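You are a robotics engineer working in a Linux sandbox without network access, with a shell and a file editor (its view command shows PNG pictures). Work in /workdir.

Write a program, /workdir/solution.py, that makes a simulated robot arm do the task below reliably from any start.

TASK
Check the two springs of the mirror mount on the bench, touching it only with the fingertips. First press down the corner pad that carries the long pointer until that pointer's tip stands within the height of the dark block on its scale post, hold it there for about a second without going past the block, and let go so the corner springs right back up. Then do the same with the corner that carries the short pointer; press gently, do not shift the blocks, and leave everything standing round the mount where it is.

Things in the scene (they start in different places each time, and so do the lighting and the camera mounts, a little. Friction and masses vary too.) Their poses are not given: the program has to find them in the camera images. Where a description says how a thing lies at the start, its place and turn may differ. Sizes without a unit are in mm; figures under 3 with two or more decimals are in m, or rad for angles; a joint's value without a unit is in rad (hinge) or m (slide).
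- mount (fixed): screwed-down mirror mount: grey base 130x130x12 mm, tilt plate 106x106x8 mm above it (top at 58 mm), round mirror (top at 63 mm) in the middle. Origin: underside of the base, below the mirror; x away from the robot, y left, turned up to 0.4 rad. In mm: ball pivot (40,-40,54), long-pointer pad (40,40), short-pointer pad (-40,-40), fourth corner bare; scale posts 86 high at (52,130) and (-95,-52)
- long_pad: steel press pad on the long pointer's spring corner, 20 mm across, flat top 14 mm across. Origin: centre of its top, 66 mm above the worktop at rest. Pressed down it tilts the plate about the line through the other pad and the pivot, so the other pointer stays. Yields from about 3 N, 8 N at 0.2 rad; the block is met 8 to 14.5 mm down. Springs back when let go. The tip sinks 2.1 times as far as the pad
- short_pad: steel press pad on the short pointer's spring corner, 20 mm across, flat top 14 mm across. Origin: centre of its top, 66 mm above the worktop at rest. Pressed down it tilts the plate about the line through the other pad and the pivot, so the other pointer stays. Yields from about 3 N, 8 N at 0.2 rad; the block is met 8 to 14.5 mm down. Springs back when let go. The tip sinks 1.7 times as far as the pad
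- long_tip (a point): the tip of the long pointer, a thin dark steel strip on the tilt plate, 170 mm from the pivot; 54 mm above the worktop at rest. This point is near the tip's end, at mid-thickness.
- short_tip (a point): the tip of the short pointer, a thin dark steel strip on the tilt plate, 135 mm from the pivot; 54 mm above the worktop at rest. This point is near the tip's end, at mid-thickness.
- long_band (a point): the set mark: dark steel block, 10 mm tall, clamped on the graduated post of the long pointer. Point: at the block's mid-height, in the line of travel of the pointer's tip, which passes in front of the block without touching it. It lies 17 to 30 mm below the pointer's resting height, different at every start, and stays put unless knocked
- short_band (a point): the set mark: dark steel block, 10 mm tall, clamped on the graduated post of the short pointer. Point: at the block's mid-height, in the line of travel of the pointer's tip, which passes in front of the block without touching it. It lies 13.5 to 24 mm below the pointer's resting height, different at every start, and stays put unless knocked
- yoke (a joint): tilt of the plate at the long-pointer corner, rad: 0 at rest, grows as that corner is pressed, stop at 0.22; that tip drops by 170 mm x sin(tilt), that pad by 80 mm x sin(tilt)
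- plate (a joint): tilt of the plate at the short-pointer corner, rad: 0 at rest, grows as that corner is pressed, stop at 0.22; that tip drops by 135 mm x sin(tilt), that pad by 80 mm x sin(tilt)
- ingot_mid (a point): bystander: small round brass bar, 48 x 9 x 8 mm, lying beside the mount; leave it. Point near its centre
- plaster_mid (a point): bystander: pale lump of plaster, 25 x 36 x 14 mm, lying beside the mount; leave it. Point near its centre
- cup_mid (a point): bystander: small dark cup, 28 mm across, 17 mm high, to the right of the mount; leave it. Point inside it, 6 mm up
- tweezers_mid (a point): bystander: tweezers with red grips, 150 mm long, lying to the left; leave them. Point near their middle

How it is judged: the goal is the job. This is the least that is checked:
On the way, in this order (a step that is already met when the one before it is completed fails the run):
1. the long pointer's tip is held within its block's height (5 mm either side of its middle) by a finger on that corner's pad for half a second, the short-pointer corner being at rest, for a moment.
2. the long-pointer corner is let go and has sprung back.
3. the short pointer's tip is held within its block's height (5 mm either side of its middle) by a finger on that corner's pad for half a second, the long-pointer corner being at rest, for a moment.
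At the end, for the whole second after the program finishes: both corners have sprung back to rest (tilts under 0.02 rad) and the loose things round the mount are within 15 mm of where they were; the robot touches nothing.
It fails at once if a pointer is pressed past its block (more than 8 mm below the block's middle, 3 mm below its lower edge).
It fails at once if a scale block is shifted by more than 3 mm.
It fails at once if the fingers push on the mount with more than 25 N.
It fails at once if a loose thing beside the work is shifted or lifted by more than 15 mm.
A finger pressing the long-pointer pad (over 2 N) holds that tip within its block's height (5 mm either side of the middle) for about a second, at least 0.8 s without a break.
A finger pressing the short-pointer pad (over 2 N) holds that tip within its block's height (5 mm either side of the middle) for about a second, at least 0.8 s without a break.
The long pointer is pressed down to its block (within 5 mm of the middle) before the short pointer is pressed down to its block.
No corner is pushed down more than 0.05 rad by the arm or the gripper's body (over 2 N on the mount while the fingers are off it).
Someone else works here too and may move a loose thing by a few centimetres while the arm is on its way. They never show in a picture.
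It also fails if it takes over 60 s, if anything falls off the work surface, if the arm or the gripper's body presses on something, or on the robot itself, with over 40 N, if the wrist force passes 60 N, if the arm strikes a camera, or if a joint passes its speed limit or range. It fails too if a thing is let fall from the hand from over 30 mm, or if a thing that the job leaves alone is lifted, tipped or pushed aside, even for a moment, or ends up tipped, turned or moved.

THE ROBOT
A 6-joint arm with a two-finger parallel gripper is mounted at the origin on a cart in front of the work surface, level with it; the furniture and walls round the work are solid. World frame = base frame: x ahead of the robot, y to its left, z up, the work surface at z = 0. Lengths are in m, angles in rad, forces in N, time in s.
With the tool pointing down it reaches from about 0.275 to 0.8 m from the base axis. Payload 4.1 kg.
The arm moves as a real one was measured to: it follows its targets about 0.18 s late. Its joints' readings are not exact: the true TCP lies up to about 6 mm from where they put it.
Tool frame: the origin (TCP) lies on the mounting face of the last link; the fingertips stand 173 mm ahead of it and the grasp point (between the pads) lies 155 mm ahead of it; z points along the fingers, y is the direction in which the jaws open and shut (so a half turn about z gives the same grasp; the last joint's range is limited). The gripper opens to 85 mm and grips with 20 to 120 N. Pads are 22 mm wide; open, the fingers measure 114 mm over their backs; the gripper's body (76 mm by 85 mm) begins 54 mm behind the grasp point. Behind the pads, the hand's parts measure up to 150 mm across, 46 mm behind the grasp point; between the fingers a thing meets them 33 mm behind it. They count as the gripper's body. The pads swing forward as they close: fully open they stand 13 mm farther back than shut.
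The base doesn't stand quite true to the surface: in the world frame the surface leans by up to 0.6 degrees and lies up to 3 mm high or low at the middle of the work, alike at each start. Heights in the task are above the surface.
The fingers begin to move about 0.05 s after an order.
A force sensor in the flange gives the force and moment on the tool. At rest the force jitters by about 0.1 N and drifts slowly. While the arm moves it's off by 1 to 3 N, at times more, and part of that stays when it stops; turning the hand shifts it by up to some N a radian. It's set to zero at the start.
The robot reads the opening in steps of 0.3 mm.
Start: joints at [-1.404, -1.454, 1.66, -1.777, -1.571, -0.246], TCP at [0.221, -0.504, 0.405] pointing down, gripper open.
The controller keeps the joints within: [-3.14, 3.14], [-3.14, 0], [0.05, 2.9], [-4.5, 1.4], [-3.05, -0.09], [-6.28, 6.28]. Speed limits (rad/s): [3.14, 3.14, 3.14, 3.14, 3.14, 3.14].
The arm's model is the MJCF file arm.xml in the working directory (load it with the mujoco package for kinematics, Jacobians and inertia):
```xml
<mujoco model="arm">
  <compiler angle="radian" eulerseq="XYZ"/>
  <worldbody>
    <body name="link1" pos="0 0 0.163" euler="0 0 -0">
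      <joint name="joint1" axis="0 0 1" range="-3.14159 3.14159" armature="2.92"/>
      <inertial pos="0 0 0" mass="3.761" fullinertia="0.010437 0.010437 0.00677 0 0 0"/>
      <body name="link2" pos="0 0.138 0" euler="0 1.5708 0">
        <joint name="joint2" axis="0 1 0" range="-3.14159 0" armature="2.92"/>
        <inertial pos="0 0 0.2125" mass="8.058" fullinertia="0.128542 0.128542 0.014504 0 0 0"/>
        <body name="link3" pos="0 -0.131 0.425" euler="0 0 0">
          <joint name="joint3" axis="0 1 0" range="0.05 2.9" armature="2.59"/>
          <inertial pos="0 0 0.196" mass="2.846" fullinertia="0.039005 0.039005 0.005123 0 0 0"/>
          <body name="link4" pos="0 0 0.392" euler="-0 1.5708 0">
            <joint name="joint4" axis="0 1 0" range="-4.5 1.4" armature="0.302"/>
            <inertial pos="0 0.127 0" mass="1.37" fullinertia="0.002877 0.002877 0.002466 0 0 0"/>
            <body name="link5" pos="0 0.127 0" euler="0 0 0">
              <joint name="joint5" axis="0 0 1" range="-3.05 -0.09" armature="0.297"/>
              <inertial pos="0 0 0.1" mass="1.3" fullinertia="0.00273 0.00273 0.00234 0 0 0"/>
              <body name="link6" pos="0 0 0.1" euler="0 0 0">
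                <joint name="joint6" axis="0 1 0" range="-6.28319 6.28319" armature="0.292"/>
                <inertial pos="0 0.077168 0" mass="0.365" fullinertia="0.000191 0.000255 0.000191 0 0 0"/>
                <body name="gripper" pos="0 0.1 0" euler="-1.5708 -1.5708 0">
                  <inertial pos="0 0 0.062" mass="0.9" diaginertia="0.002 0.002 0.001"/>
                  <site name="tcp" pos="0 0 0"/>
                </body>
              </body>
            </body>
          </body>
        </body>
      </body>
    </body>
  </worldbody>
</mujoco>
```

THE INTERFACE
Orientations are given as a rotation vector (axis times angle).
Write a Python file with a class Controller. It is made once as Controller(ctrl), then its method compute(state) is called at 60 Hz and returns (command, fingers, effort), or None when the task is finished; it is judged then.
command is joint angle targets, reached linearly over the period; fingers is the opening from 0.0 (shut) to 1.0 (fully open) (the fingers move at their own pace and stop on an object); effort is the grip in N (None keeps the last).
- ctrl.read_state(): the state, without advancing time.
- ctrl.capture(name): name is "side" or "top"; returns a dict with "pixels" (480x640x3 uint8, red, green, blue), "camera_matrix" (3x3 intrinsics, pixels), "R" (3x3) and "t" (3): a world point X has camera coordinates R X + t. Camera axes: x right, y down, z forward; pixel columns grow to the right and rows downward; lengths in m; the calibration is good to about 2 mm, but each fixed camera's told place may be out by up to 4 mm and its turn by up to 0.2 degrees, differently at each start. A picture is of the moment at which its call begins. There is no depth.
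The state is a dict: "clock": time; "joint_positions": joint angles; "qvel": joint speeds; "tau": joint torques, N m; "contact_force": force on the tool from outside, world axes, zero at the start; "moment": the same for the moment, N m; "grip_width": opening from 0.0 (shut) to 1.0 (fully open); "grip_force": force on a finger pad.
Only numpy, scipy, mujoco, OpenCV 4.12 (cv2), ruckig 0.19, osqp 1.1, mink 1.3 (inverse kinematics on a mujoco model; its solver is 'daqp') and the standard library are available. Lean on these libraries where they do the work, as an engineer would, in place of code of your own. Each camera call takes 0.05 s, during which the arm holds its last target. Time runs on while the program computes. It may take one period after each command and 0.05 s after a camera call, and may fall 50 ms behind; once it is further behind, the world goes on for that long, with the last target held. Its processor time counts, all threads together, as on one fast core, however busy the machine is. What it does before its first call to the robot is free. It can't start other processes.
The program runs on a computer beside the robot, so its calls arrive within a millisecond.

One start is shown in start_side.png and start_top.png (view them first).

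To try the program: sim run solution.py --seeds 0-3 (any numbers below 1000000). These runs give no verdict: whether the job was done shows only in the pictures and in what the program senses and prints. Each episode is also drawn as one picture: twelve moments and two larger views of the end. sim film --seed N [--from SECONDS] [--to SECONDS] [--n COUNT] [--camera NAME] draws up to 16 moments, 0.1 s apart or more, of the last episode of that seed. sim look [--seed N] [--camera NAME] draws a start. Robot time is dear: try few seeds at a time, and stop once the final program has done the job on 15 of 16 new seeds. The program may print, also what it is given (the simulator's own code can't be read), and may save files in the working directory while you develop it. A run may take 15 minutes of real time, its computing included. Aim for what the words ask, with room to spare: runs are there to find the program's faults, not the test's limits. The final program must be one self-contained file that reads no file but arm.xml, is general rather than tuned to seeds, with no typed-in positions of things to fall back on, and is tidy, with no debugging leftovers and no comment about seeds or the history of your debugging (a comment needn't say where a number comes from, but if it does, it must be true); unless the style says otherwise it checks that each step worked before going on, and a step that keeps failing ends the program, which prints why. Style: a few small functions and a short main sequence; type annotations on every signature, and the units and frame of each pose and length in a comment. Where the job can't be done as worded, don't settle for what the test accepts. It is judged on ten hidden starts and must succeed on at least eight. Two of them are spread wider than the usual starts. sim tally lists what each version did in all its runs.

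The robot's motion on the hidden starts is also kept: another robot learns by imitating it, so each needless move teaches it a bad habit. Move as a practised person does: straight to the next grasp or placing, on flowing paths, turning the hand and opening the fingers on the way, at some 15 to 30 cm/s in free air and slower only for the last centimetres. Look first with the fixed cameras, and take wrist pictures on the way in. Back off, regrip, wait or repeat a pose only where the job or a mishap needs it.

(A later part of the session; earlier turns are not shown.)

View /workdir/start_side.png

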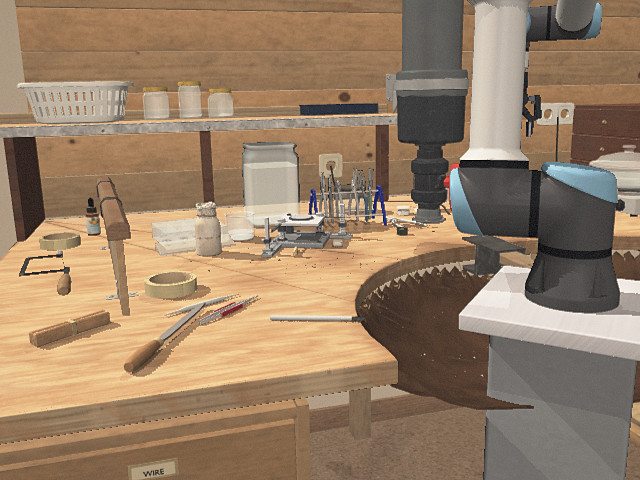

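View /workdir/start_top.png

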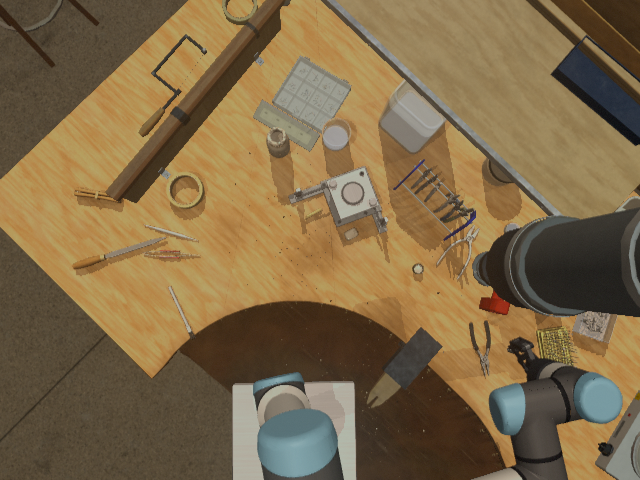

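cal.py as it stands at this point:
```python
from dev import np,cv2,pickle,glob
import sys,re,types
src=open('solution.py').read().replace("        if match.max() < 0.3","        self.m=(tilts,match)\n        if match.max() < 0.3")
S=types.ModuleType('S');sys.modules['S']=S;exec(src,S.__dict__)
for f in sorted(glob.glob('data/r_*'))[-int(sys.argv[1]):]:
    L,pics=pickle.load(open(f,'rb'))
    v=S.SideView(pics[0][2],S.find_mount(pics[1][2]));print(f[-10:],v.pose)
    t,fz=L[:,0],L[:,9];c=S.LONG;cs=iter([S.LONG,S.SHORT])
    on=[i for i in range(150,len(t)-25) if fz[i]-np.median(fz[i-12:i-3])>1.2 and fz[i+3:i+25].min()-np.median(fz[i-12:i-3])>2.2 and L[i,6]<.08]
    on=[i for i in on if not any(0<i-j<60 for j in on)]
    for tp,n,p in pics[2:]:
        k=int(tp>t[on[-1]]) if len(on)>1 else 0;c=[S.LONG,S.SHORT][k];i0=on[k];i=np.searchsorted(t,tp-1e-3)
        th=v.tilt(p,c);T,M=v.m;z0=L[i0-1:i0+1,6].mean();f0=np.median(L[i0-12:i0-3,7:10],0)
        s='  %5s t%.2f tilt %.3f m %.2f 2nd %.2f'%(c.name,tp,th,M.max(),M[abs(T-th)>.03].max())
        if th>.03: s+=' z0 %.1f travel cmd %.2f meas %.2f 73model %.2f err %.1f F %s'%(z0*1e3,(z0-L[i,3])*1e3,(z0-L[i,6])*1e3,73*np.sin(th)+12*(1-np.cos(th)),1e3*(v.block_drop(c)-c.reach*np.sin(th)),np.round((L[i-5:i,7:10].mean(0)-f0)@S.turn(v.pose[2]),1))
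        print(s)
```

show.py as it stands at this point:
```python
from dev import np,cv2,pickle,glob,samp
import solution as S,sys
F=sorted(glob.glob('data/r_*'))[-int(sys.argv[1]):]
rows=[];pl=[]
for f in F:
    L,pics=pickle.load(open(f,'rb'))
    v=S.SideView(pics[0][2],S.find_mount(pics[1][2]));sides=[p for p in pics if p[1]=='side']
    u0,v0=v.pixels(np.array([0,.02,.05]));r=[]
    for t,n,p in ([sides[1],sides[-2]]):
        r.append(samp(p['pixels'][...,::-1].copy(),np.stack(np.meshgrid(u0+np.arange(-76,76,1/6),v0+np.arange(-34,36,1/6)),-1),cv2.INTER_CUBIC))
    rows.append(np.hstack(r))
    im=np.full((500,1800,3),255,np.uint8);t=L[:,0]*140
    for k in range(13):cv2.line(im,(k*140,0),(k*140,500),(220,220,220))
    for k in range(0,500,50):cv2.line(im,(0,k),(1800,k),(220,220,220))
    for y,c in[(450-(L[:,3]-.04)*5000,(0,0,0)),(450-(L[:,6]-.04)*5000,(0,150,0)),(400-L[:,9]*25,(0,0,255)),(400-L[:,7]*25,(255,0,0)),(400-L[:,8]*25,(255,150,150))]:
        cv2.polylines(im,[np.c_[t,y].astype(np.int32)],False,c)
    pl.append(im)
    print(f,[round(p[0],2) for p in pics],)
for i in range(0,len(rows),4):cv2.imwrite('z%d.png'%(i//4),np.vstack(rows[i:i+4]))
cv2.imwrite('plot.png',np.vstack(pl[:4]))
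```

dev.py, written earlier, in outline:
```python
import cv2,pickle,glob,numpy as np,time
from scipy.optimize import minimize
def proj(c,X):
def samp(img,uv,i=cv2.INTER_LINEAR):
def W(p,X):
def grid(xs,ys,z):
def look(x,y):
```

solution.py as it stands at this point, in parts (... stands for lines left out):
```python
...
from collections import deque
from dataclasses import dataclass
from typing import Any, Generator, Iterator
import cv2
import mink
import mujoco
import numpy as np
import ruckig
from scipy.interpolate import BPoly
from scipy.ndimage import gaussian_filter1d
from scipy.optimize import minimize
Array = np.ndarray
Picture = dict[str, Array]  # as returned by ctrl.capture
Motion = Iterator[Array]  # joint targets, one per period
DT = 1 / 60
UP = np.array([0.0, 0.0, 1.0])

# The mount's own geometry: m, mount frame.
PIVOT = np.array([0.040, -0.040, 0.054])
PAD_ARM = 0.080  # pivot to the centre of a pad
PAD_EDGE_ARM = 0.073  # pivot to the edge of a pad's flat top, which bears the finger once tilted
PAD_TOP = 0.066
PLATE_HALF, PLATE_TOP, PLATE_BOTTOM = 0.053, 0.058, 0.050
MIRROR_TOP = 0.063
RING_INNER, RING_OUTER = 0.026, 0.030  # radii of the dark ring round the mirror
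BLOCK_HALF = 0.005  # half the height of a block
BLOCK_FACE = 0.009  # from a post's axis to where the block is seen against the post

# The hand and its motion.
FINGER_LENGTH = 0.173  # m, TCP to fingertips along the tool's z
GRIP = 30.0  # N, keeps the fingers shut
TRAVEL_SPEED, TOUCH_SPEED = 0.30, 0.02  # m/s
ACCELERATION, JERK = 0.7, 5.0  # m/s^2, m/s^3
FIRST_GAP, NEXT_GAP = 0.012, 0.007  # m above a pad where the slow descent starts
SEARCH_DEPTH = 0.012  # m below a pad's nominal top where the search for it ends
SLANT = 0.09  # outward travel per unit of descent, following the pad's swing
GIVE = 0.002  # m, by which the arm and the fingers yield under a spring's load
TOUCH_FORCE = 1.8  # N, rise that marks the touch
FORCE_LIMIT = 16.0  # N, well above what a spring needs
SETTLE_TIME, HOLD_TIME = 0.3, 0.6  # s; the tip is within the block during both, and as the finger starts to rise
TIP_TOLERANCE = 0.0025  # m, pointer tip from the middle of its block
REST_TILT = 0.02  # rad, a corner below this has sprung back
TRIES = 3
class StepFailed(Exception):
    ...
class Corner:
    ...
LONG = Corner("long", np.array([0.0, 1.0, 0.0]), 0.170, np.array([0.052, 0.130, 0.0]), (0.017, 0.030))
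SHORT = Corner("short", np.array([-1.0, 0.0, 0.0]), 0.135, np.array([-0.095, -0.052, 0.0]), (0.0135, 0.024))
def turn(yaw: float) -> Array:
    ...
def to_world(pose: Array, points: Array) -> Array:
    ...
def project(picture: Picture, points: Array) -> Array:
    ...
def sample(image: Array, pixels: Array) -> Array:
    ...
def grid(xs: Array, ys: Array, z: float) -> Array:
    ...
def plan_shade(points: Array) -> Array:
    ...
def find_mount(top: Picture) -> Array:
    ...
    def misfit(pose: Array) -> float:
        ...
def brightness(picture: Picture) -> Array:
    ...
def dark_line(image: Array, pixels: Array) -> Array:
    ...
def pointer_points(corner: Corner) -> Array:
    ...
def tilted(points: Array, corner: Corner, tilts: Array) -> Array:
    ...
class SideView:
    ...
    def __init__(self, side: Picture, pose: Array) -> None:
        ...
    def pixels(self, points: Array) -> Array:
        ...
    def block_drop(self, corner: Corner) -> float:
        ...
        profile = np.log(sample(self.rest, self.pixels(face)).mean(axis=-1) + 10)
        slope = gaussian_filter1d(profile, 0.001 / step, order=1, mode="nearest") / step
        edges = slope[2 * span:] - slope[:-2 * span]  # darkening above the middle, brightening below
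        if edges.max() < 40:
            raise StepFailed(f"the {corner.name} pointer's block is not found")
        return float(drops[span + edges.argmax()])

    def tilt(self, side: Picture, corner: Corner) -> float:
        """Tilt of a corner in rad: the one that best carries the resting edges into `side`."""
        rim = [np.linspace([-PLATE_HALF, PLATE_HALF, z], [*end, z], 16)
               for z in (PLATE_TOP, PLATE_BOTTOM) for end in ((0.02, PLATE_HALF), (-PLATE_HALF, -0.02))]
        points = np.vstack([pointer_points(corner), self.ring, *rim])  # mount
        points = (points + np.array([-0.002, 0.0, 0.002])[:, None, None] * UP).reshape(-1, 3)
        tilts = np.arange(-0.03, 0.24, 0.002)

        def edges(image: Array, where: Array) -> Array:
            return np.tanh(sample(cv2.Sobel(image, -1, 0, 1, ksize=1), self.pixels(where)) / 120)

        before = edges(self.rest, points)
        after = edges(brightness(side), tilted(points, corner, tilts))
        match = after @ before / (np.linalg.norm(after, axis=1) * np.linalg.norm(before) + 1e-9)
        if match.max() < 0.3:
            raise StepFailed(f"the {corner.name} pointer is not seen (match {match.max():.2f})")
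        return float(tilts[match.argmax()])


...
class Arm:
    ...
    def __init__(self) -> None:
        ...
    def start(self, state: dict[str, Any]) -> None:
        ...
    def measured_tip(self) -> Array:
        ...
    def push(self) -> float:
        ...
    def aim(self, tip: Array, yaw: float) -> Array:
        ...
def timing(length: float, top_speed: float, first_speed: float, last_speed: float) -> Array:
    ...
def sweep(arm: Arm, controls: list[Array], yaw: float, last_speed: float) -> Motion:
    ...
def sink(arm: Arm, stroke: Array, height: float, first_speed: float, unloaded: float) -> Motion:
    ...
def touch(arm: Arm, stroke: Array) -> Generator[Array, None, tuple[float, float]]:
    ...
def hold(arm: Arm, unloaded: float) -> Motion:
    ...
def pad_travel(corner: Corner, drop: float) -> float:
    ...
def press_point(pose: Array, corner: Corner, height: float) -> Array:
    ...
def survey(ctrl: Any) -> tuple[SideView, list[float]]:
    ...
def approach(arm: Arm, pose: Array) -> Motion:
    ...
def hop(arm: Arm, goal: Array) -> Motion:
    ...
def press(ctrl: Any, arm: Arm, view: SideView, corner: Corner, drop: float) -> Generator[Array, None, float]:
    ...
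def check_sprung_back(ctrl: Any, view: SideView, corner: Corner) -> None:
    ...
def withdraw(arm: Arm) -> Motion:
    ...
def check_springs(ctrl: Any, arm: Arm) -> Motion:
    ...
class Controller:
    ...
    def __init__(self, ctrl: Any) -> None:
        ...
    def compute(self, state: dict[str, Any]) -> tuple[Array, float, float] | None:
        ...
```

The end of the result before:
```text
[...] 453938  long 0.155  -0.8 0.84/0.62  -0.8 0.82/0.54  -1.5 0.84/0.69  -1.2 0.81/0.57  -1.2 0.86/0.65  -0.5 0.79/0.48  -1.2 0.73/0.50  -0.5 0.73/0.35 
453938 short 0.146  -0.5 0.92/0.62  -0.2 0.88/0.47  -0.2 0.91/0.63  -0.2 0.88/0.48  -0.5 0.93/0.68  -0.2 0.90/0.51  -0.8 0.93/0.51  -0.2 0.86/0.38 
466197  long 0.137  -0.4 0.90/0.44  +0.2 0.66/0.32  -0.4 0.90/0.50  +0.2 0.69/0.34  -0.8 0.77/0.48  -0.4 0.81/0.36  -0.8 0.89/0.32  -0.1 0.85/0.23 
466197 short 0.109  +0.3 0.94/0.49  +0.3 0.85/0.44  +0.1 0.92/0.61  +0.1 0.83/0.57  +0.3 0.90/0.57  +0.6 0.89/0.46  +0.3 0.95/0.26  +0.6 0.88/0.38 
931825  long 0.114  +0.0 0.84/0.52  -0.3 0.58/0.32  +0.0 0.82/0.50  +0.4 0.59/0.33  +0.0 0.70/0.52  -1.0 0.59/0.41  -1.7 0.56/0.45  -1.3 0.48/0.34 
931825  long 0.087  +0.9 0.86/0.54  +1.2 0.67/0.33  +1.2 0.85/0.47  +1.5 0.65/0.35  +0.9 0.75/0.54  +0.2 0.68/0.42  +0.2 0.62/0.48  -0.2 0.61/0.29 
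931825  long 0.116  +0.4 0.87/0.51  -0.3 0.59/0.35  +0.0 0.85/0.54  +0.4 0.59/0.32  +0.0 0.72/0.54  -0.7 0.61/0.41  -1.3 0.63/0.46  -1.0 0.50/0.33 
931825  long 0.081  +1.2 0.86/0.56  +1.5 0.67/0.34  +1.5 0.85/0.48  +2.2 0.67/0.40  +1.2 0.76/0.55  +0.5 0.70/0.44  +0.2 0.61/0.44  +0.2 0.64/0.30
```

```bash
cd /workdir; python - <<'E'
s=open('solution.py').read()
a=s.index("    def tilt(self");b=s.index("        match = after @")
s=s[:a]+'''    def tilt(self, side: Picture, corner: Corner) -> float:
        """Tilt of a corner in rad: the one that best carries the resting ring and pointer into `side`."""
        points = np.vstack([pointer_points(corner), self.ring])  # mount
        points = (points + np.array([-0.002, 0.0, 0.002])[:, None, None] * UP).reshape(-1, 3)
        tilts = np.arange(-0.03, 0.24, 0.002)

        def lines(image: Array, where: Array) -> Array:
            # Dark lines keep their shape in log brightness when the hand's shadow falls on them.
            return sample(cv2.Sobel(cv2.log(image + 10), -1, 0, 2), self.pixels(where))

        before = lines(self.rest, points)
        after = lines(brightness(side), tilted(points, corner, tilts))
'''+s[b:]
s=s.replace("match.max() < 0.3","match.max() < 0.45").replace("PLATE_HALF, PLATE_TOP, PLATE_BOTTOM = 0.053, 0.058, 0.050","PLATE_HALF, PLATE_TOP = 0.053, 0.058")
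open('solution.py','w').write(s)
E
sed -i 's/< 0.3/< 0.45/g' cal.py; cat solution.py wrap.txt > t.py; sim run t.py --seeds 1014,1002,1012 | grep -v drawn; python cal.py 3; python show.py 3
python - <<'E'
from dev import np,pickle,glob
for f in sorted(glob.glob('data/r_*'))[-3:]:
    L,pics=pickle.load(open(f,'rb'))
    for t in (pics[2][0],pics[-2][0]):
        z=L[np.searchsorted(L[:,0],t)+15,6];m=(abs(L[:,6]-z)<.0015)&(abs(L[:,0]-t)<1.3);print('within 1.5 mm of hold height for %.2f s'%np.ptp(L[m,0]))
E
```

View /workdir/z0.png

```text
seed 1014: ran (10.35 s)
  peaks (forces smoothed over 0.04 s; joint_speed as a share of its limit): {'wrist_N': 7.16, 'joint_speed': 0.23}
  printed:
    long pointer held +0.1 mm above its block's middle (19.4 mm down, 0 trims)
    short pointer held -0.1 mm above its block's middle (16.6 mm down, 0 trims)
    both corners sprang back
seed 1002: ran (9.7 s)
  peaks (forces smoothed over 0.04 s; joint_speed as a share of its limit): {'wrist_N': 6.8, 'joint_speed': 0.22}
  printed:
    long pointer held -0.5 mm above its block's middle (16.8 mm down, 0 trims)
    short pointer held -0.0 mm above its block's middle (12.1 mm down, 0 trims)
    both corners sprang back
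seed 1012: ran (10.63 s)
  peaks (forces smoothed over 0.04 s; joint_speed as a share of its limit): {'wrist_N': 7.11, 'joint_speed': 0.24}
  printed:
    long pointer held -0.6 mm above its block's middle (22.8 mm down, 0 trims)
    short pointer held -2.3 mm above its block's middle (15.2 mm down, 0 trims)
    both corners sprang back
3 run
155192.pkl [0.6054 0.047  0.2811]
   long t4.92 tilt 0.138 m 0.81 2nd 0.31 z0 65.0 travel cmd 11.90 meas 11.15 73model 10.16 err -0.6 F [-1.1 -0.4  7. ]
   long t6.63 tilt 0.000 m 1.00 2nd 0.25
  short t7.88 tilt 0.130 m 0.86 2nd 0.52 z0 65.7 travel cmd 10.30 meas 9.77 73model 9.56 err -2.3 F [-2.6  0.4  6.8]
  short t9.28 tilt 0.000 m 1.00 2nd 0.40
162689.pkl [ 0.6141 -0.058   0.3948]
   long t4.58 tilt 0.114 m 0.84 2nd 0.41 z0 65.3 travel cmd 10.41 meas 9.73 73model 8.38 err 0.1 F [-1.   0.9  6.7]
   long t6.30 tilt 0.000 m 0.99 2nd 0.39
  short t7.60 tilt 0.124 m 0.86 2nd 0.40 z0 66.0 travel cmd 11.39 meas 10.75 73model 9.12 err -0.1 F [-2.   0.8  6.5]
  short t9.00 tilt -0.010 m 0.89 2nd 0.62
179436.pkl [ 0.523  -0.174  -0.0922]
   long t4.05 tilt 0.102 m 0.90 2nd 0.36 z0 66.0 travel cmd 9.27 meas 8.70 73model 7.50 err -0.5 F [-1.3  0.8  6.2]
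   long t5.77 tilt 0.000 m 1.00 2nd 0.44
  short t6.95 tilt 0.090 m 0.85 2nd 0.60 z0 66.3 travel cmd 8.59 meas 8.18 73model 6.61 err -0.0 F [-2.9  0.6  6.2]
  short t8.35 tilt 0.000 m 1.00 2nd 0.50
data/r_1799218155192.pkl [0.0, 0.05, 4.92, 6.63, 7.88, 9.28]
data/r_1799218162689.pkl [0.0, 0.05, 4.58, 6.3, 7.6, 9.0]
data/r_1799218179436.pkl [0.0, 0.05, 4.05, 5.77, 6.95, 8.35]
within 1.5 mm of hold height for 1.13 s
within 1.5 mm of hold height for 1.13 s
within 1.5 mm of hold height for 1.13 s
within 1.5 mm of hold height for 1.15 s
within 1.5 mm of hold height for 1.13 s
within 1.5 mm of hold height for 1.13 s
```

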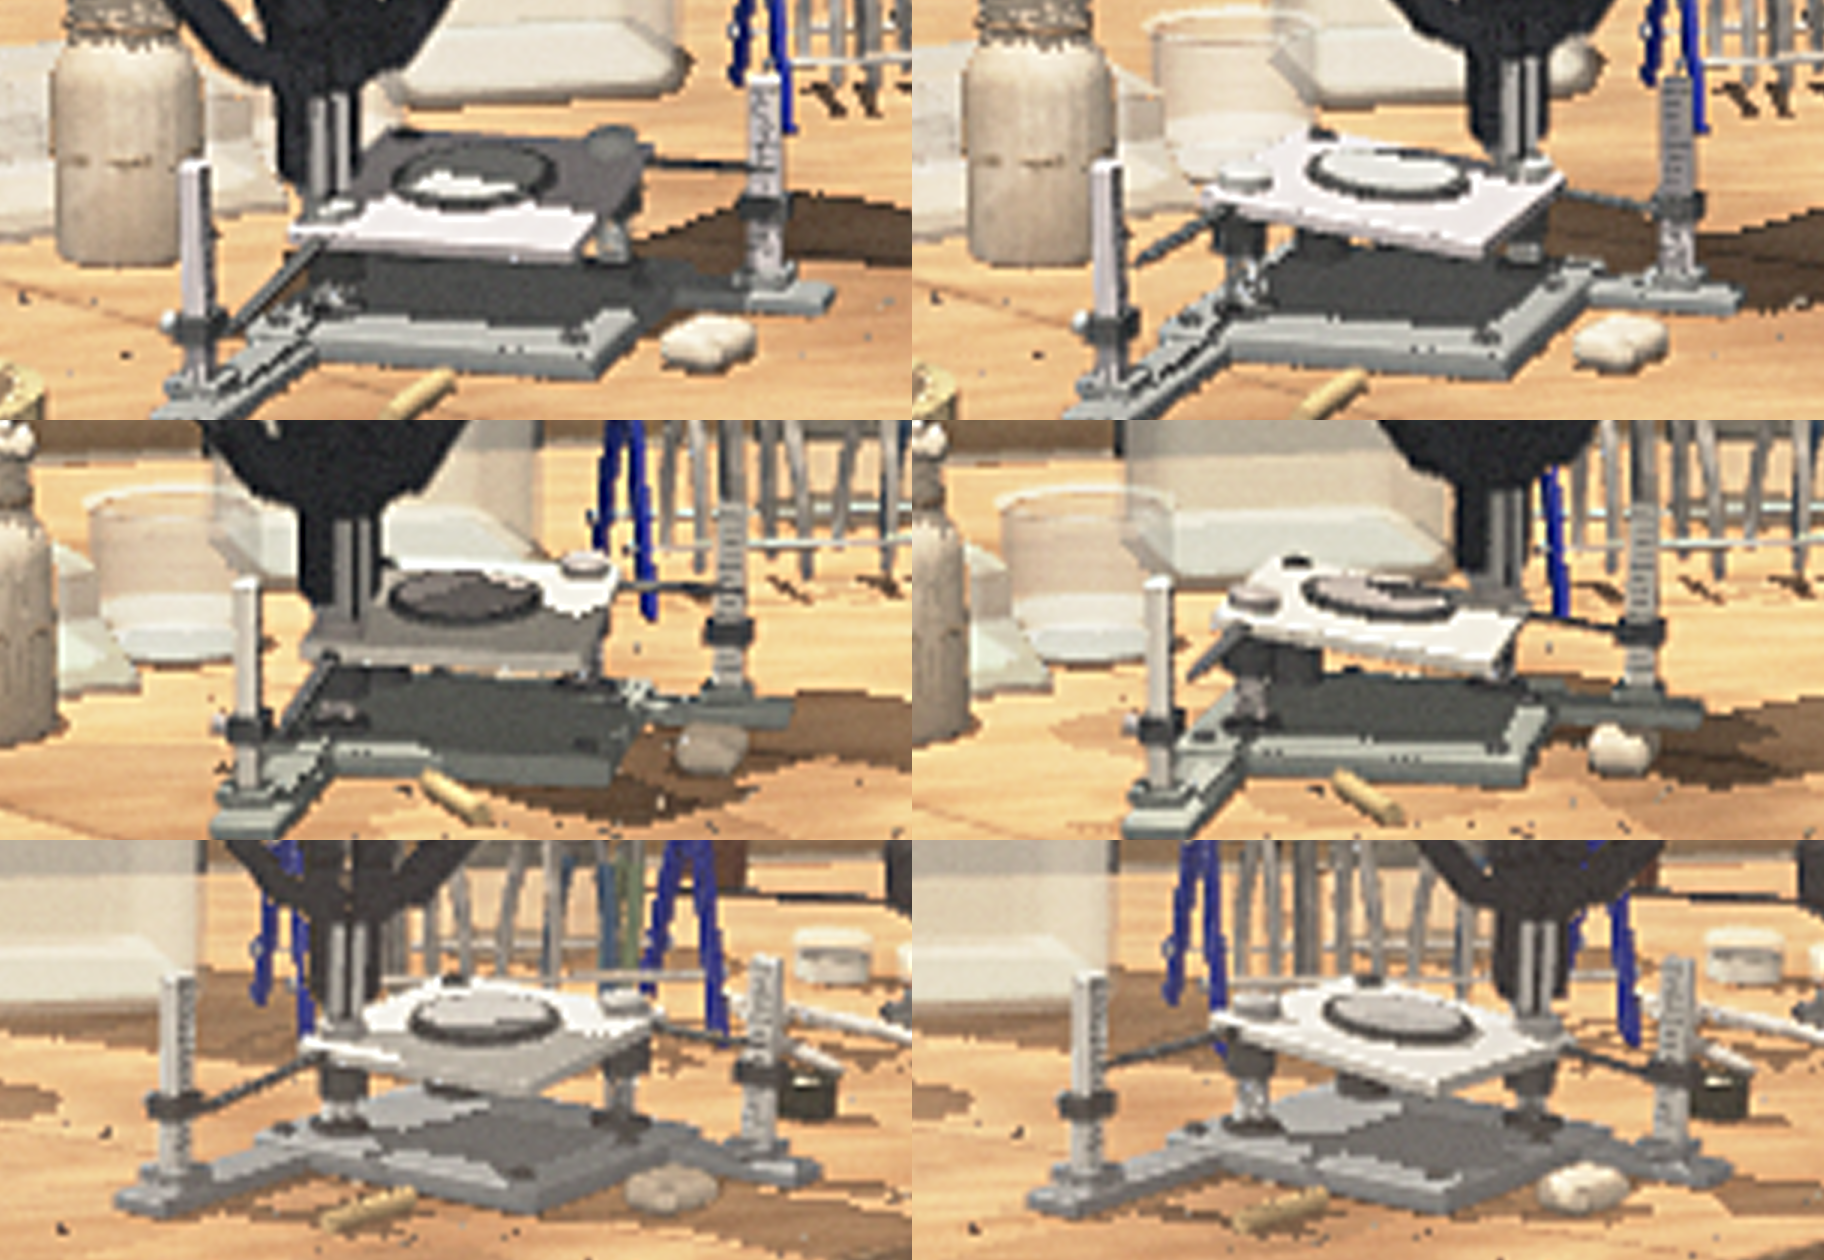

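```bash
cd /workdir; sim run solution.py --seeds 2000-2015 > final.log 2>&1; grep -v -e drawn -e printed final.log | sed "s/peaks.*limit)://; s/ pointer held//; s/ above its block's middle//" | paste -sd' ' | sed 's/seed/\nseed/g' | tr -s ' '; sim tally
```

```text

seed 2000: ran (10.33 s) {'wrist_N': 7.27, 'joint_speed': 0.23} long -0.0 mm (22.0 mm down, 0 trims) short -0.6 mm (16.1 mm down, 0 trims) both corners sprang back 
seed 2001: ran (10.25 s) {'wrist_N': 7.11, 'joint_speed': 0.21} long +2.3 mm (19.6 mm down, 0 trims) short -0.6 mm (16.9 mm down, 0 trims) both corners sprang back 
seed 2002: ran (10.63 s) {'wrist_N': 7.15, 'joint_speed': 0.23} long +0.1 mm (17.1 mm down, 0 trims) short -0.5 mm (16.5 mm down, 0 trims) both corners sprang back 
seed 2003: ran (10.27 s) {'wrist_N': 6.92, 'joint_speed': 0.24} long +0.5 mm (21.5 mm down, 0 trims) short -1.3 mm (12.2 mm down, 0 trims) both corners sprang back 
seed 2004: ran (11.22 s, 0.05 s of it while the program computed) {'wrist_N': 8.4, 'joint_speed': 0.23} long +0.4 mm (28.2 mm down, 1 trims) short -0.2 mm (16.2 mm down, 0 trims) both corners sprang back 
seed 2005: ran (10.6 s, 0.07 s of it while the program computed) {'wrist_N': 7.49, 'joint_speed': 0.24} long +1.0 mm (26.1 mm down, 0 trims) short -0.6 mm (14.5 mm down, 0 trims) both corners sprang back 
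seed 2006: ran (10.58 s) {'wrist_N': 8.0, 'joint_speed': 0.24} long -0.9 mm (17.1 mm down, 0 trims) short +0.5 mm (22.8 mm down, 0 trims) both corners sprang back 
seed 2007: ran (10.27 s) {'wrist_N': 7.74, 'joint_speed': 0.23} long +1.0 mm (21.0 mm down, 0 trims) short -0.3 mm (20.9 mm down, 0 trims) both corners sprang back 
seed 2008: ran (10.73 s) {'wrist_N': 9.01, 'joint_speed': 0.23} long -0.7 mm (29.1 mm down, 0 trims) short +0.1 mm (18.1 mm down, 0 trims) both corners sprang back 
seed 2009: ran (10.32 s) {'wrist_N': 7.68, 'joint_speed': 0.24} long +0.4 mm (26.8 mm down, 0 trims) short -0.0 mm (13.7 mm down, 0 trims) both corners sprang back 
seed 2010: ran (10.82 s, 0.07 s of it while the program computed) {'wrist_N': 7.26, 'joint_speed': 0.23} long -0.2 mm (19.1 mm down, 0 trims) short +1.8 mm (20.9 mm down, 0 trims) both corners sprang back 
seed 2011: ran (10.15 s) {'wrist_N': 7.84, 'joint_speed': 0.23} long -0.7 mm (18.0 mm down, 0 trims) short +0.2 mm (22.0 mm down, 0 trims) both corners sprang back 
seed 2012: ran (10.42 s) {'wrist_N': 7.4, 'joint_speed': 0.24} long +0.1 mm (23.8 mm down, 0 trims) short -1.2 mm (12.8 mm down, 0 trims) both corners sprang back 
seed 2013: ran (10.22 s) {'wrist_N': 8.08, 'joint_speed': 0.23} long +0.2 mm (29.3 mm down, 0 trims) short +0.3 mm (18.9 mm down, 0 trims) both corners sprang back 
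seed 2014: ran (10.62 s) {'wrist_N': 7.8, 'joint_speed': 0.24} long -0.6 mm (25.5 mm down, 0 trims) short -0.4 mm (15.2 mm down, 0 trims) both corners sprang back 
seed 2015: ran (10.48 s) {'wrist_N': 7.73, 'joint_speed': 0.23} long +0.5 mm (25.6 mm down, 0 trims) short +0.3 mm (21.3 mm down, 0 trims) both corners sprang back 16 run
version 1, grab.py: 2 runs, on seeds 0-1; peak wrist force 0 N, highest fall 0 mm, largest shift of a thing to be left alone 0 mm
version 2, grab.py: 24 runs, on seeds 0-23; peak wrist force 0 N, highest fall 0 mm, largest shift of a thing to be left alone 0 mm
version 3, t.py: 2 runs, on seeds 0-1; peak wrist force 11 N, highest fall 0 mm, largest shift of a thing to be left alone 0 mm
version 4, t.py: 4 runs, on seeds 2-5; peak wrist force 9 N, highest fall 0 mm, largest shift of a thing to be left alone 0 mm
version 5, t.py: 5 runs, on seeds 8,11,20,22,1014; peak wrist force 8 N, highest fall 0 mm, largest shift of a thing to be left alone 0 mm
version 6, solution.py: 16 runs, on seeds 1000-1015; peak wrist force 8 N, highest fall 0 mm, largest shift of a thing to be left alone 0 mm
version 7, t.py: 3 runs, on seeds 1002,1012,1014; peak wrist force 7 N, highest fall 0 mm, largest shift of a thing to be left alone 0 mm
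version 8, solution.py as it stands: 16 runs, on seeds 2000-2015; peak wrist force 9 N, highest fall 0 mm, largest shift of a thing to be left alone 0 mm
```

```bash
cd /workdir; python - <<'E'
import re,subprocess,cv2,numpy as np
T=[]
for s,t in re.findall(r'seed (\d+): ran \(([\d.]+) s',open('final.log').read()):
    t=float(t);o=subprocess.run(f'sim film --seed {s} --from {t-5.25:.2f} --to {t-2.0:.2f} --n 2 --camera side',shell=True,capture_output=True,text=True).stdout
    im=cv2.imread(o.split('picture: ')[1].strip())
    for x in(0,600):
        a=cv2.resize(im[185:280,x+185:x+385],None,fx=2.5,fy=2.5,interpolation=cv2.INTER_CUBIC);T.append((255*(a/255.)**.7).astype(np.uint8))
cv2.imwrite('z.png',np.vstack([np.hstack(T[i:i+4]) for i in range(0,32,4)]))
E
mkdir -p dev; mv dev*.py d4.py s2.py t.py cal*.py clr.py exp.py off.py show.py grab.py wrap.txt P.npy plot.png *_all.png z0.png z2.png final.log data dev/; rm -rf __pycache__; ls; sed -n '135,400p' solution.py
```

View /workdir/z.png

```text
arm.xml
dev
pics
solution.py
start_side.png
start_top.png
z.png
        return -np.corrcoef(sample(blue, project(top, to_world(pose, points))).ravel(), shade)[0, 1]

    simplex = np.array(max(matches)[1:]) + np.vstack([np.zeros(3), np.diag([0.002, 0.002, 0.05])])
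    fit = minimize(misfit, simplex[0], method="Nelder-Mead",
                   options={"initial_simplex": simplex, "xatol": 3e-4, "fatol": 1e-4})
    if -fit.fun < 0.6:
        raise StepFailed(f"the mount is not found in the top picture (match {-fit.fun:.2f})")
    return fit.x


def brightness(picture: Picture) -> Array:
    """Lightly smoothed grey image."""
    return cv2.GaussianBlur(picture["pixels"].astype(np.float32) @ np.full(3, 1 / 3, np.float32), (0, 0), 0.6)


def dark_line(image: Array, pixels: Array) -> Array:
    """How much darker a line of pixels is than the image just above and just below it."""
    beside = np.minimum(sample(image, pixels - [0, 2]), sample(image, pixels + [0, 2]))
    return (beside - sample(image, pixels)).mean(axis=-1)


def pointer_points(corner: Corner) -> Array:
    """Mount-frame points along the free part of a resting pointer, short of its post."""
    return PIVOT + np.linspace(0.102, corner.reach - 0.013, 24)[:, None] * corner.heading


def tilted(points: Array, corner: Corner, tilts: Array) -> Array:
    """Mount-frame points of the plate with `corner` pressed by each of `tilts` rad, [tilt, point]."""
    axis = np.cross(UP, corner.heading)
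    return np.array([PIVOT + (points - PIVOT) @ cv2.Rodrigues(tilt * axis)[0].T for tilt in tilts])


class SideView:
    """Reads blocks and tilts from the side camera, against a picture of the mount at rest.

    Every height is taken relative to the mount's own parts, so calibration errors drop out.
    """

    def __init__(self, side: Picture, pose: Array) -> None:
        self.camera, self.pose, self.rest = side, pose, brightness(side)
        eye = (-side["R"].T @ side["t"] - to_world(pose, np.zeros(3))) @ turn(pose[2])  # mount
        bearing = np.arctan2(eye[1], eye[0])
        self.facing = turn(bearing)[:, 0]  # level unit vector towards the camera, mount
        self.ring = np.array([turn(bearing + angle) @ [RING_OUTER, 0.0, (PLATE_TOP + MIRROR_TOP) / 2]
                              for angle in np.linspace(-1.5, 1.5, 32)])  # near wall of the ring, mount
        self.shift = np.zeros(2)  # pixels, from the calibrated place of the mount to the seen one
        ticks = np.arange(-9, 9, 0.25)
        shifts = grid(ticks, ticks, 0.0)[..., :2].reshape(-1, 1, 2)
        contrast = dark_line(self.rest, self.pixels(self.ring) + shifts)
        if contrast.max() < 20:
            raise StepFailed("the mirror's ring is not found in the side picture")
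        self.shift = shifts[contrast.argmax(), 0]
        # The pointers refine the row; both are used, as one of them may be seen end-on.
        pointers = self.pixels(np.vstack([pointer_points(LONG), pointer_points(SHORT)]))
        shifts = np.linspace([0, -1.5], [0, 1.5], 61)[:, None]
        self.shift = self.shift + shifts[dark_line(self.rest, pointers + shifts).argmax(), 0]

    def pixels(self, points: Array) -> Array:
        """Pixel (column, row) of mount-frame points."""
        return project(self.camera, to_world(self.pose, points)) + self.shift

    def block_drop(self, corner: Corner) -> float:
        """Depth in m of the middle of a block below its resting pointer."""
        step = 0.0001
        span = round(BLOCK_HALF / step)
        drops = np.arange(corner.drops[0] - 0.003 - BLOCK_HALF, corner.drops[1] + 0.003 + BLOCK_HALF, step)
        across = np.linspace(-0.003, 0.003, 5)[:, None] * np.cross(UP, self.facing)
        face = corner.post + BLOCK_FACE * self.facing + across + (PIVOT[2] - drops)[:, None, None] * UP
        profile = np.log(sample(self.rest, self.pixels(face)).mean(axis=-1) + 10)
        slope = gaussian_filter1d(profile, 0.001 / step, order=1, mode="nearest") / step
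        edges = slope[2 * span:] - slope[:-2 * span]  # darkening above the middle, brightening below
        if edges.max() < 40:
            raise StepFailed(f"the {corner.name} pointer's block is not found")
        return float(drops[span + edges.argmax()])

    def tilt(self, side: Picture, corner: Corner) -> float:
        """Tilt of a corner in rad: the one that best carries the resting ring and pointer into `side`."""
        points = np.vstack([pointer_points(corner), self.ring])  # mount
        points = (points + np.array([-0.002, 0.0, 0.002])[:, None, None] * UP).reshape(-1, 3)
        tilts = np.arange(-0.03, 0.24, 0.002)

        def lines(image: Array, where: Array) -> Array:
            # Dark lines keep their shape in log brightness when the hand's shadow falls on them.
            return sample(cv2.Sobel(cv2.log(image + 10), -1, 0, 2), self.pixels(where))

        before = lines(self.rest, points)
        after = lines(brightness(side), tilted(points, corner, tilts))
        match = after @ before / (np.linalg.norm(after, axis=1) * np.linalg.norm(before) + 1e-9)
        if match.max() < 0.45:
            raise StepFailed(f"the {corner.name} pointer is not seen (match {match.max():.2f})")
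        return float(tilts[match.argmax()])


# ---------------------------------------------------------------- motion

class Arm:
    """Joint targets for a downward-pointing hand, from fingertip positions in the world frame."""

    def __init__(self) -> None:
        model = mujoco.MjModel.from_xml_path("arm.xml")
        self.commanded, self.measured = mink.Configuration(model), mink.Configuration(model)
        self.task = mink.FrameTask("tcp", "site", position_cost=1.0, orientation_cost=0.5)
        self.state: dict[str, Any] = {}
        self.tip = np.zeros(3)  # commanded fingertip position, m, world
        self.yaw = 0.0  # commanded bearing of the tool's x axis, rad, world

    def start(self, state: dict[str, Any]) -> None:
        """Take the present pose as the commanded one."""
        self.state = state
        self.commanded.update(np.array(state["joint_positions"]))
        x_axis = self.commanded.get_transform_frame_to_world("tcp", "site").rotation().as_matrix()[:, 0]
        self.tip, self.yaw = self.measured_tip(), float(np.arctan2(x_axis[1], x_axis[0]))

    def measured_tip(self) -> Array:
        """Fingertip position by the joint readings, m, world."""
        self.measured.update(np.array(self.state["joint_positions"]))
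        return self.measured.get_transform_frame_to_world("tcp", "site").apply(FINGER_LENGTH * UP)

    def push(self) -> float:
        """Upward force on the hand, N, including the sensor's offset."""
        return float(self.state["contact_force"][2])

    def aim(self, tip: Array, yaw: float) -> Array:
        """Joint targets for the fingertips at `tip` (m, world), a small step from the last ones."""
        self.tip, self.yaw = tip, yaw
        down = mink.SO3.from_matrix(turn(yaw) @ np.diag([1.0, -1.0, -1.0]))
        self.task.set_target(mink.SE3.from_rotation_and_translation(down, tip + FINGER_LENGTH * UP))
        for _ in range(2):
            velocity = mink.solve_ik(self.commanded, [self.task], DT, "daqp", damping=1e-6)
            self.commanded.integrate_inplace(velocity, DT)
        return self.commanded.q


def timing(length: float, top_speed: float, first_speed: float, last_speed: float) -> Array:
    """Jerk-limited distances in m along a path, one per period; speeds in m/s."""
    goal, profile = ruckig.InputParameter(1), ruckig.Trajectory(1)
    goal.current_position, goal.current_velocity = [0.0], [first_speed]
    goal.target_position, goal.target_velocity = [length], [last_speed]
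    goal.max_velocity, goal.max_acceleration, goal.max_jerk = [top_speed], [ACCELERATION], [JERK]
    ruckig.Ruckig(1).calculate(goal, profile)
    times = np.linspace(0, profile.duration, max(round(profile.duration / DT), 1) + 1)[1:]
    return np.array([profile.at_time(time)[0][0] for time in times])


def sweep(arm: Arm, controls: list[Array], yaw: float, last_speed: float) -> Motion:
    """Follow the Bezier curve from the fingertips through `controls` (m, world), turning to `yaw`."""
    curve = BPoly(np.array([arm.tip, *controls])[:, None], [0, 1])
    knots = np.linspace(0, 1, 400)
    lengths = np.r_[0, np.cumsum(np.linalg.norm(np.diff(curve(knots), axis=0), axis=1))]
    first_yaw = arm.yaw
    for distance in timing(lengths[-1], TRAVEL_SPEED, 0.0, last_speed):
        share = min(distance / (0.85 * lengths[-1]), 1.0)
        yield arm.aim(curve(np.interp(distance, lengths, knots)),
                      first_yaw + (yaw - first_yaw) * share ** 2 * (3 - 2 * share))


def sink(arm: Arm, stroke: Array, height: float, first_speed: float, unloaded: float) -> Motion:
    """Move slowly along `stroke` (world, per m of descent) to `height` (m, world) and settle.

    `unloaded` is the force reading in free air, N.
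    """
    start = arm.tip
    path = timing(start[2] - height, TOUCH_SPEED, first_speed, 0.0)
    for distance in np.pad(path, (0, round(SETTLE_TIME / DT)), mode="edge"):
        if arm.push() - unloaded > FORCE_LIMIT:
            raise StepFailed("the pad does not yield to a gentle push")
        yield arm.aim(start + distance * stroke, arm.yaw)


def touch(arm: Arm, stroke: Array) -> Generator[Array, None, tuple[float, float]]:
    """Descend along `stroke` (world, per m of descent) until the force steps up.

    Returns the fingertips' height there (m, world) and the force reading before it (N).
    """
    recent: deque[tuple[float, float]] = deque(maxlen=14)
    while arm.measured_tip()[2] > PAD_TOP - SEARCH_DEPTH:
        recent.append((arm.measured_tip()[2], arm.push()))
        heights, forces = np.array(recent).T
        unloaded = float(np.median(forces))
        if forces[-2:].min() > unloaded + TOUCH_FORCE:
            return float(heights[-3:-1].mean()), unloaded
        yield arm.aim(arm.tip + TOUCH_SPEED * DT * stroke, arm.yaw)
    raise StepFailed("no pad is felt under the fingers")


def hold(arm: Arm, unloaded: float) -> Motion:
    """Keep still on the pad; `unloaded` is the force reading in free air, N."""
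    for _ in range(round(HOLD_TIME / DT)):
        if arm.push() - unloaded < TOUCH_FORCE:
            raise StepFailed("the fingers have slipped off the pad")
        yield arm.commanded.q


# ---------------------------------------------------------------- the job

def pad_travel(corner: Corner, drop: float) -> float:
    """Commanded travel in m from the first touch that lowers a pointer's tip by `drop` m."""
    tilt = np.arcsin(drop / corner.reach)
    return float(PAD_EDGE_ARM * np.sin(tilt) + (PAD_TOP - PIVOT[2]) * (1 - np.cos(tilt)) + GIVE)


def press_point(pose: Array, corner: Corner, height: float) -> Array:
    """Point (m, world) at `height` over a pad, between its centre and its bearing edge."""
    x, y, _ = to_world(pose, PIVOT + (PAD_ARM + PAD_EDGE_ARM) / 2 * corner.heading)
    return np.array([x, y, height])


def survey(ctrl: Any) -> tuple[SideView, list[float]]:
    """Find the mount and the depths in m of the long and the short pointer's blocks."""
    for _ in range(TRIES):
        try:
            view = SideView(ctrl.capture("side"), find_mount(ctrl.capture("top")))
            return view, [view.block_drop(corner) for corner in (LONG, SHORT)]
        except StepFailed as failure:
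            reason = failure
    raise reason


def approach(arm: Arm, pose: Array) -> Motion:
    """Swing in to the long pointer's pad, bowing towards the base to clear what stands on the bench."""
    goal = press_point(pose, LONG, PAD_TOP + FIRST_GAP)  # m, world, as are the next two
    above = np.array([goal[0], goal[1], arm.tip[2]])
    bow = (0.7 * arm.tip + 0.3 * above) * [0.7, 0.7, 1.0]
    across = pose[2] - np.pi / 4  # the fingertips' long side lies along the ring at both pads
    yaw = arm.yaw + (across - arm.yaw + np.pi / 2) % np.pi - np.pi / 2
    yield from sweep(arm, [bow, above, goal + 0.07 * UP, goal], yaw, TOUCH_SPEED)


def hop(arm: Arm, goal: Array) -> Motion:
    """Rise off one pad and arch over the mirror, arriving downwards at `goal` (m, world)."""
    lifted = np.array([arm.tip[0], arm.tip[1], goal[2] + 0.035])
    yield from sweep(arm, [lifted, lifted, goal + 0.035 * UP, goal + 0.02 * UP, goal], arm.yaw, TOUCH_SPEED)


def press(ctrl: Any, arm: Arm, view: SideView, corner: Corner, drop: float) -> Generator[Array, None, float]:
    """Press a pointer `drop` m down to its block and hold it; returns the pad's height (m, world)."""
    stroke = SLANT * turn(view.pose[2]) @ corner.heading - UP  # world, per m of descent
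    for _ in range(TRIES):
        pad_height, unloaded = yield from touch(arm, stroke)
        yield from sink(arm, stroke, pad_height - pad_travel(corner, drop), TOUCH_SPEED, unloaded)
        if arm.push() - unloaded > TOUCH_FORCE:
            break
    else:
        raise StepFailed(f"the {corner.name} pointer's pad does not push back")

    for trims in range(TRIES + 1):
        error = drop - corner.reach * np.sin(view.tilt(ctrl.capture("side"), corner))  # m, tip above the middle
        if abs(error) <= TIP_TOLERANCE:
            break
        if trims == TRIES:
            raise StepFailed(f"the {corner.name} pointer does not settle at its block")
        trim = min(error, BLOCK_HALF) * PAD_EDGE_ARM / corner.reach
        yield from sink(arm, stroke, arm.tip[2] - trim, 0.0, unloaded)

    yield from hold(arm, unloaded)
    print(f"{corner.name} pointer held {error * 1e3:+.1f} mm above its block's middle "
          f"({drop * 1e3:.1f} mm down, {trims} trims)")
    return pad_height


def check_sprung_back(ctrl: Any, view: SideView, corner: Corner) -> None:
    """Fail unless a corner is seen at rest."""
    if not any(view.tilt(ctrl.capture("side"), corner) < REST_TILT for _ in range(TRIES)):
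        raise StepFailed(f"the {corner.name} pointer's corner has not sprung back")
```

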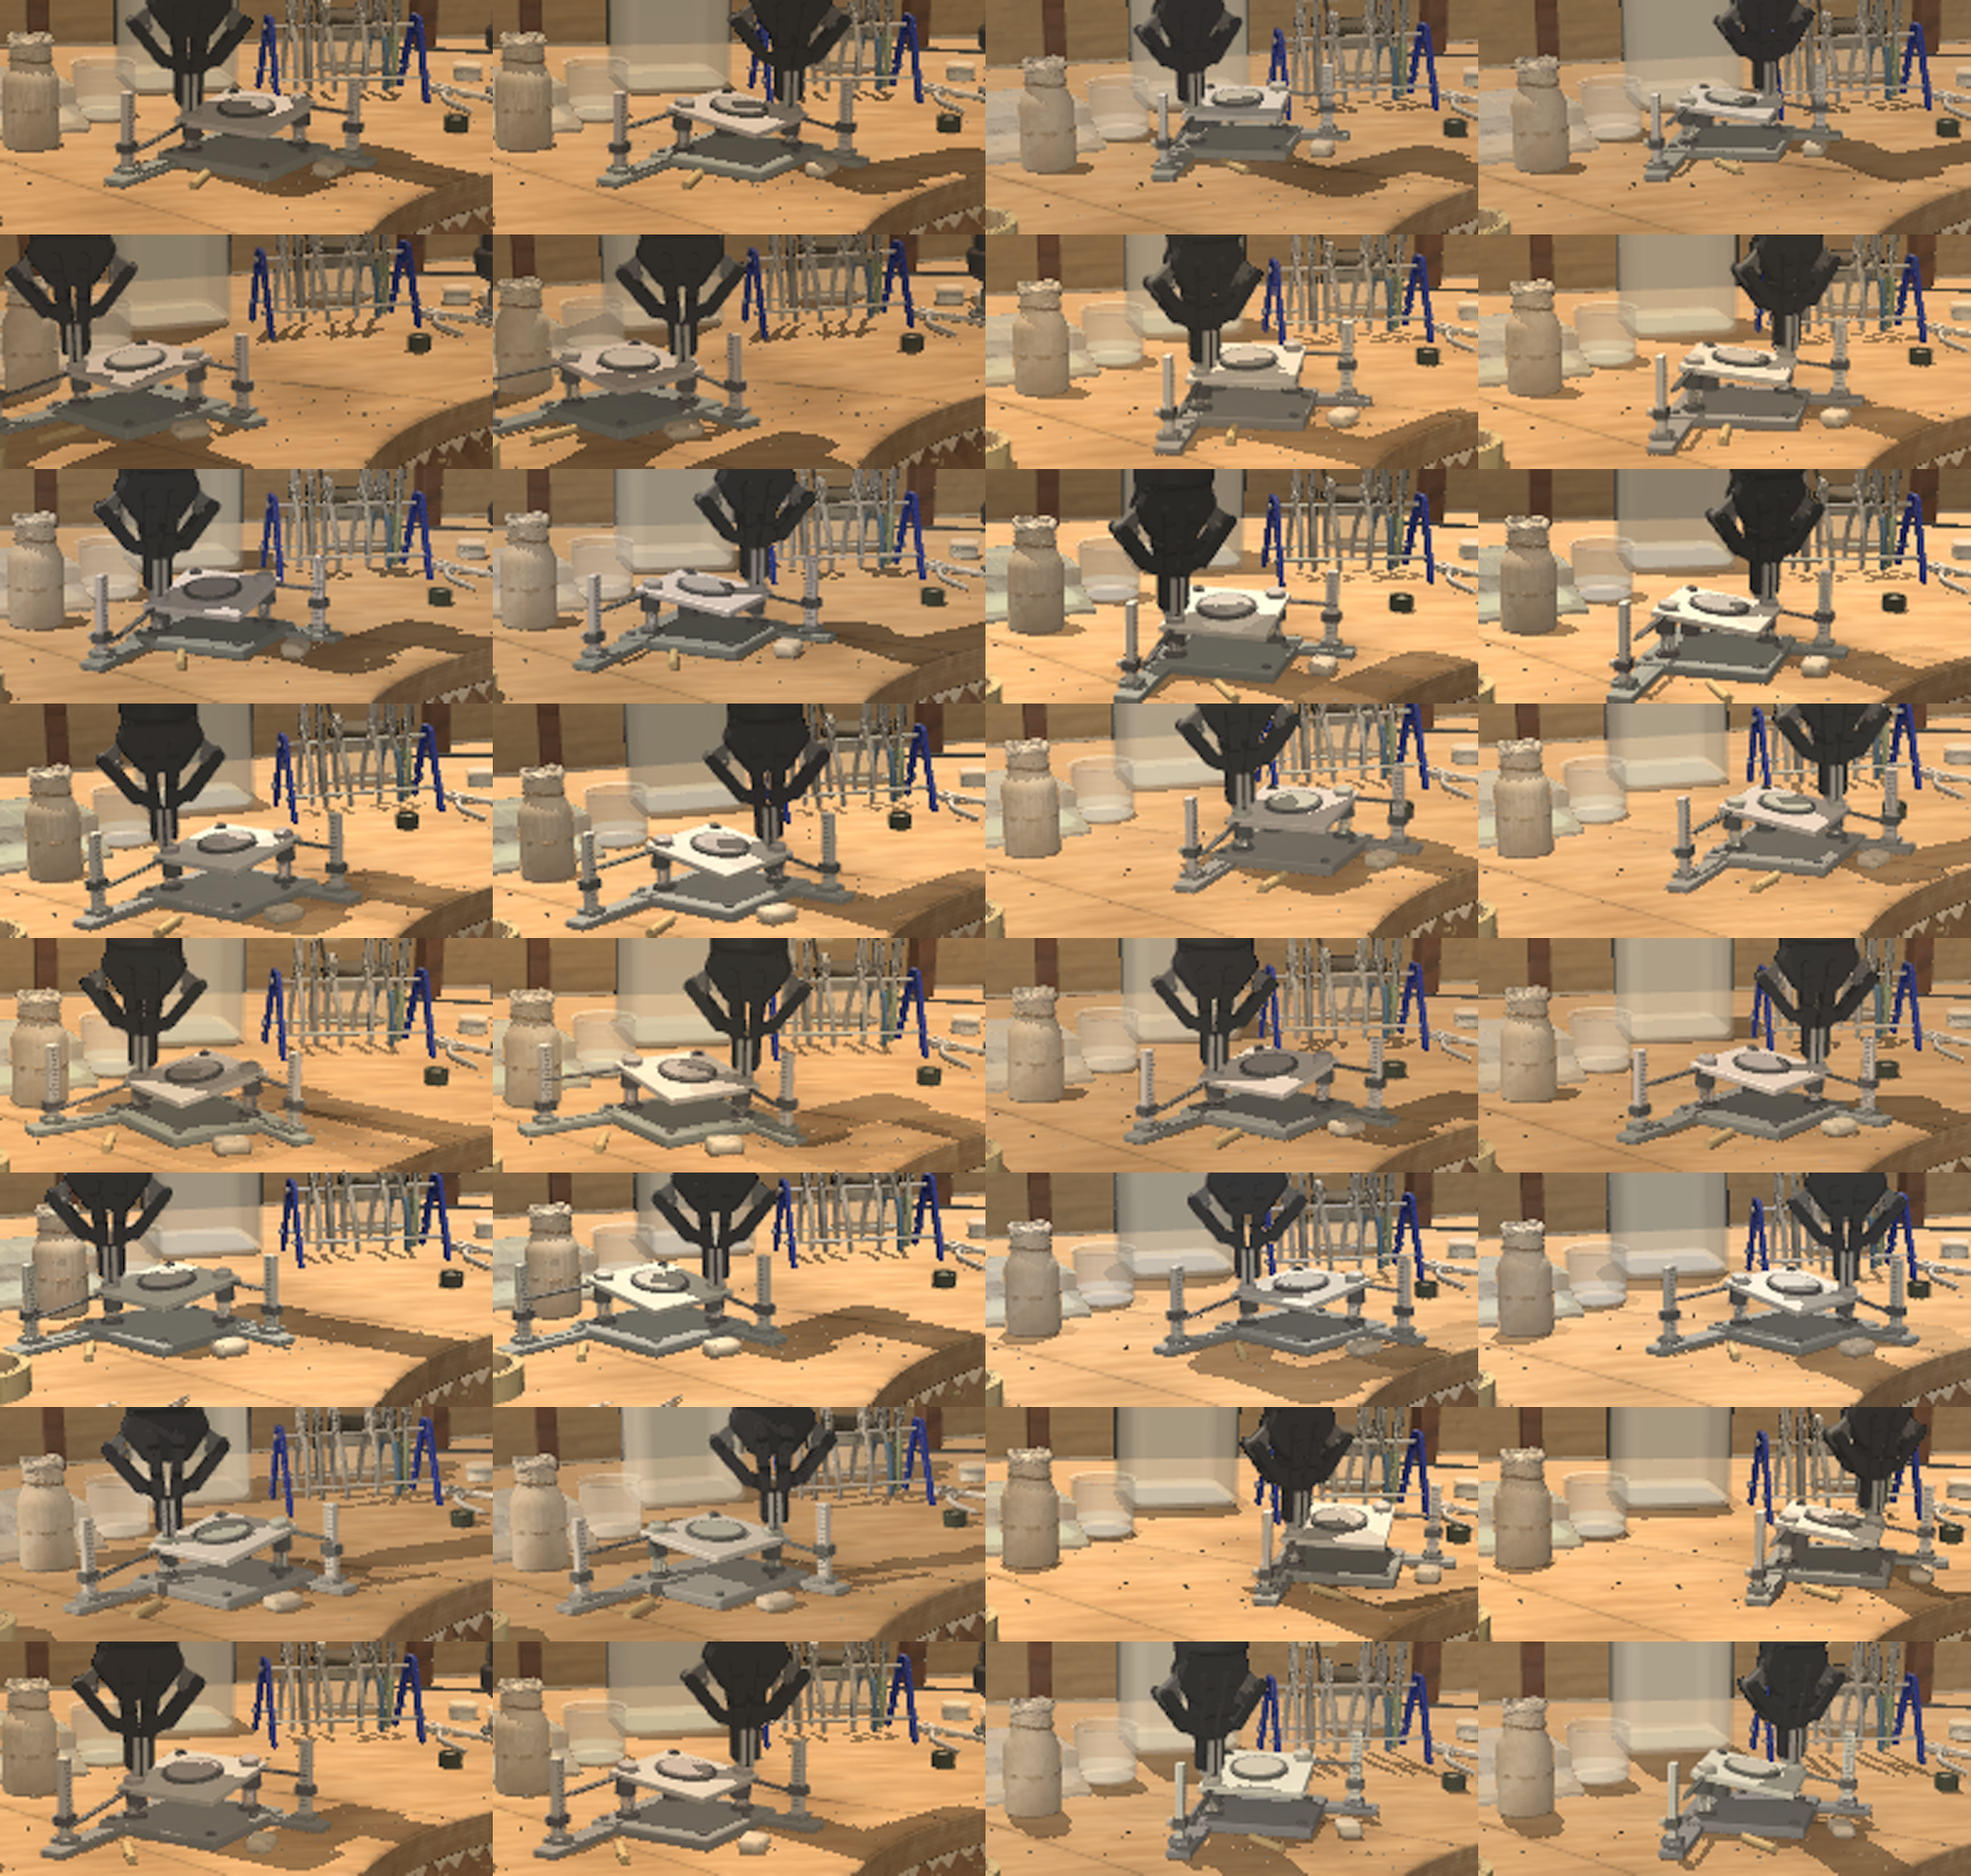

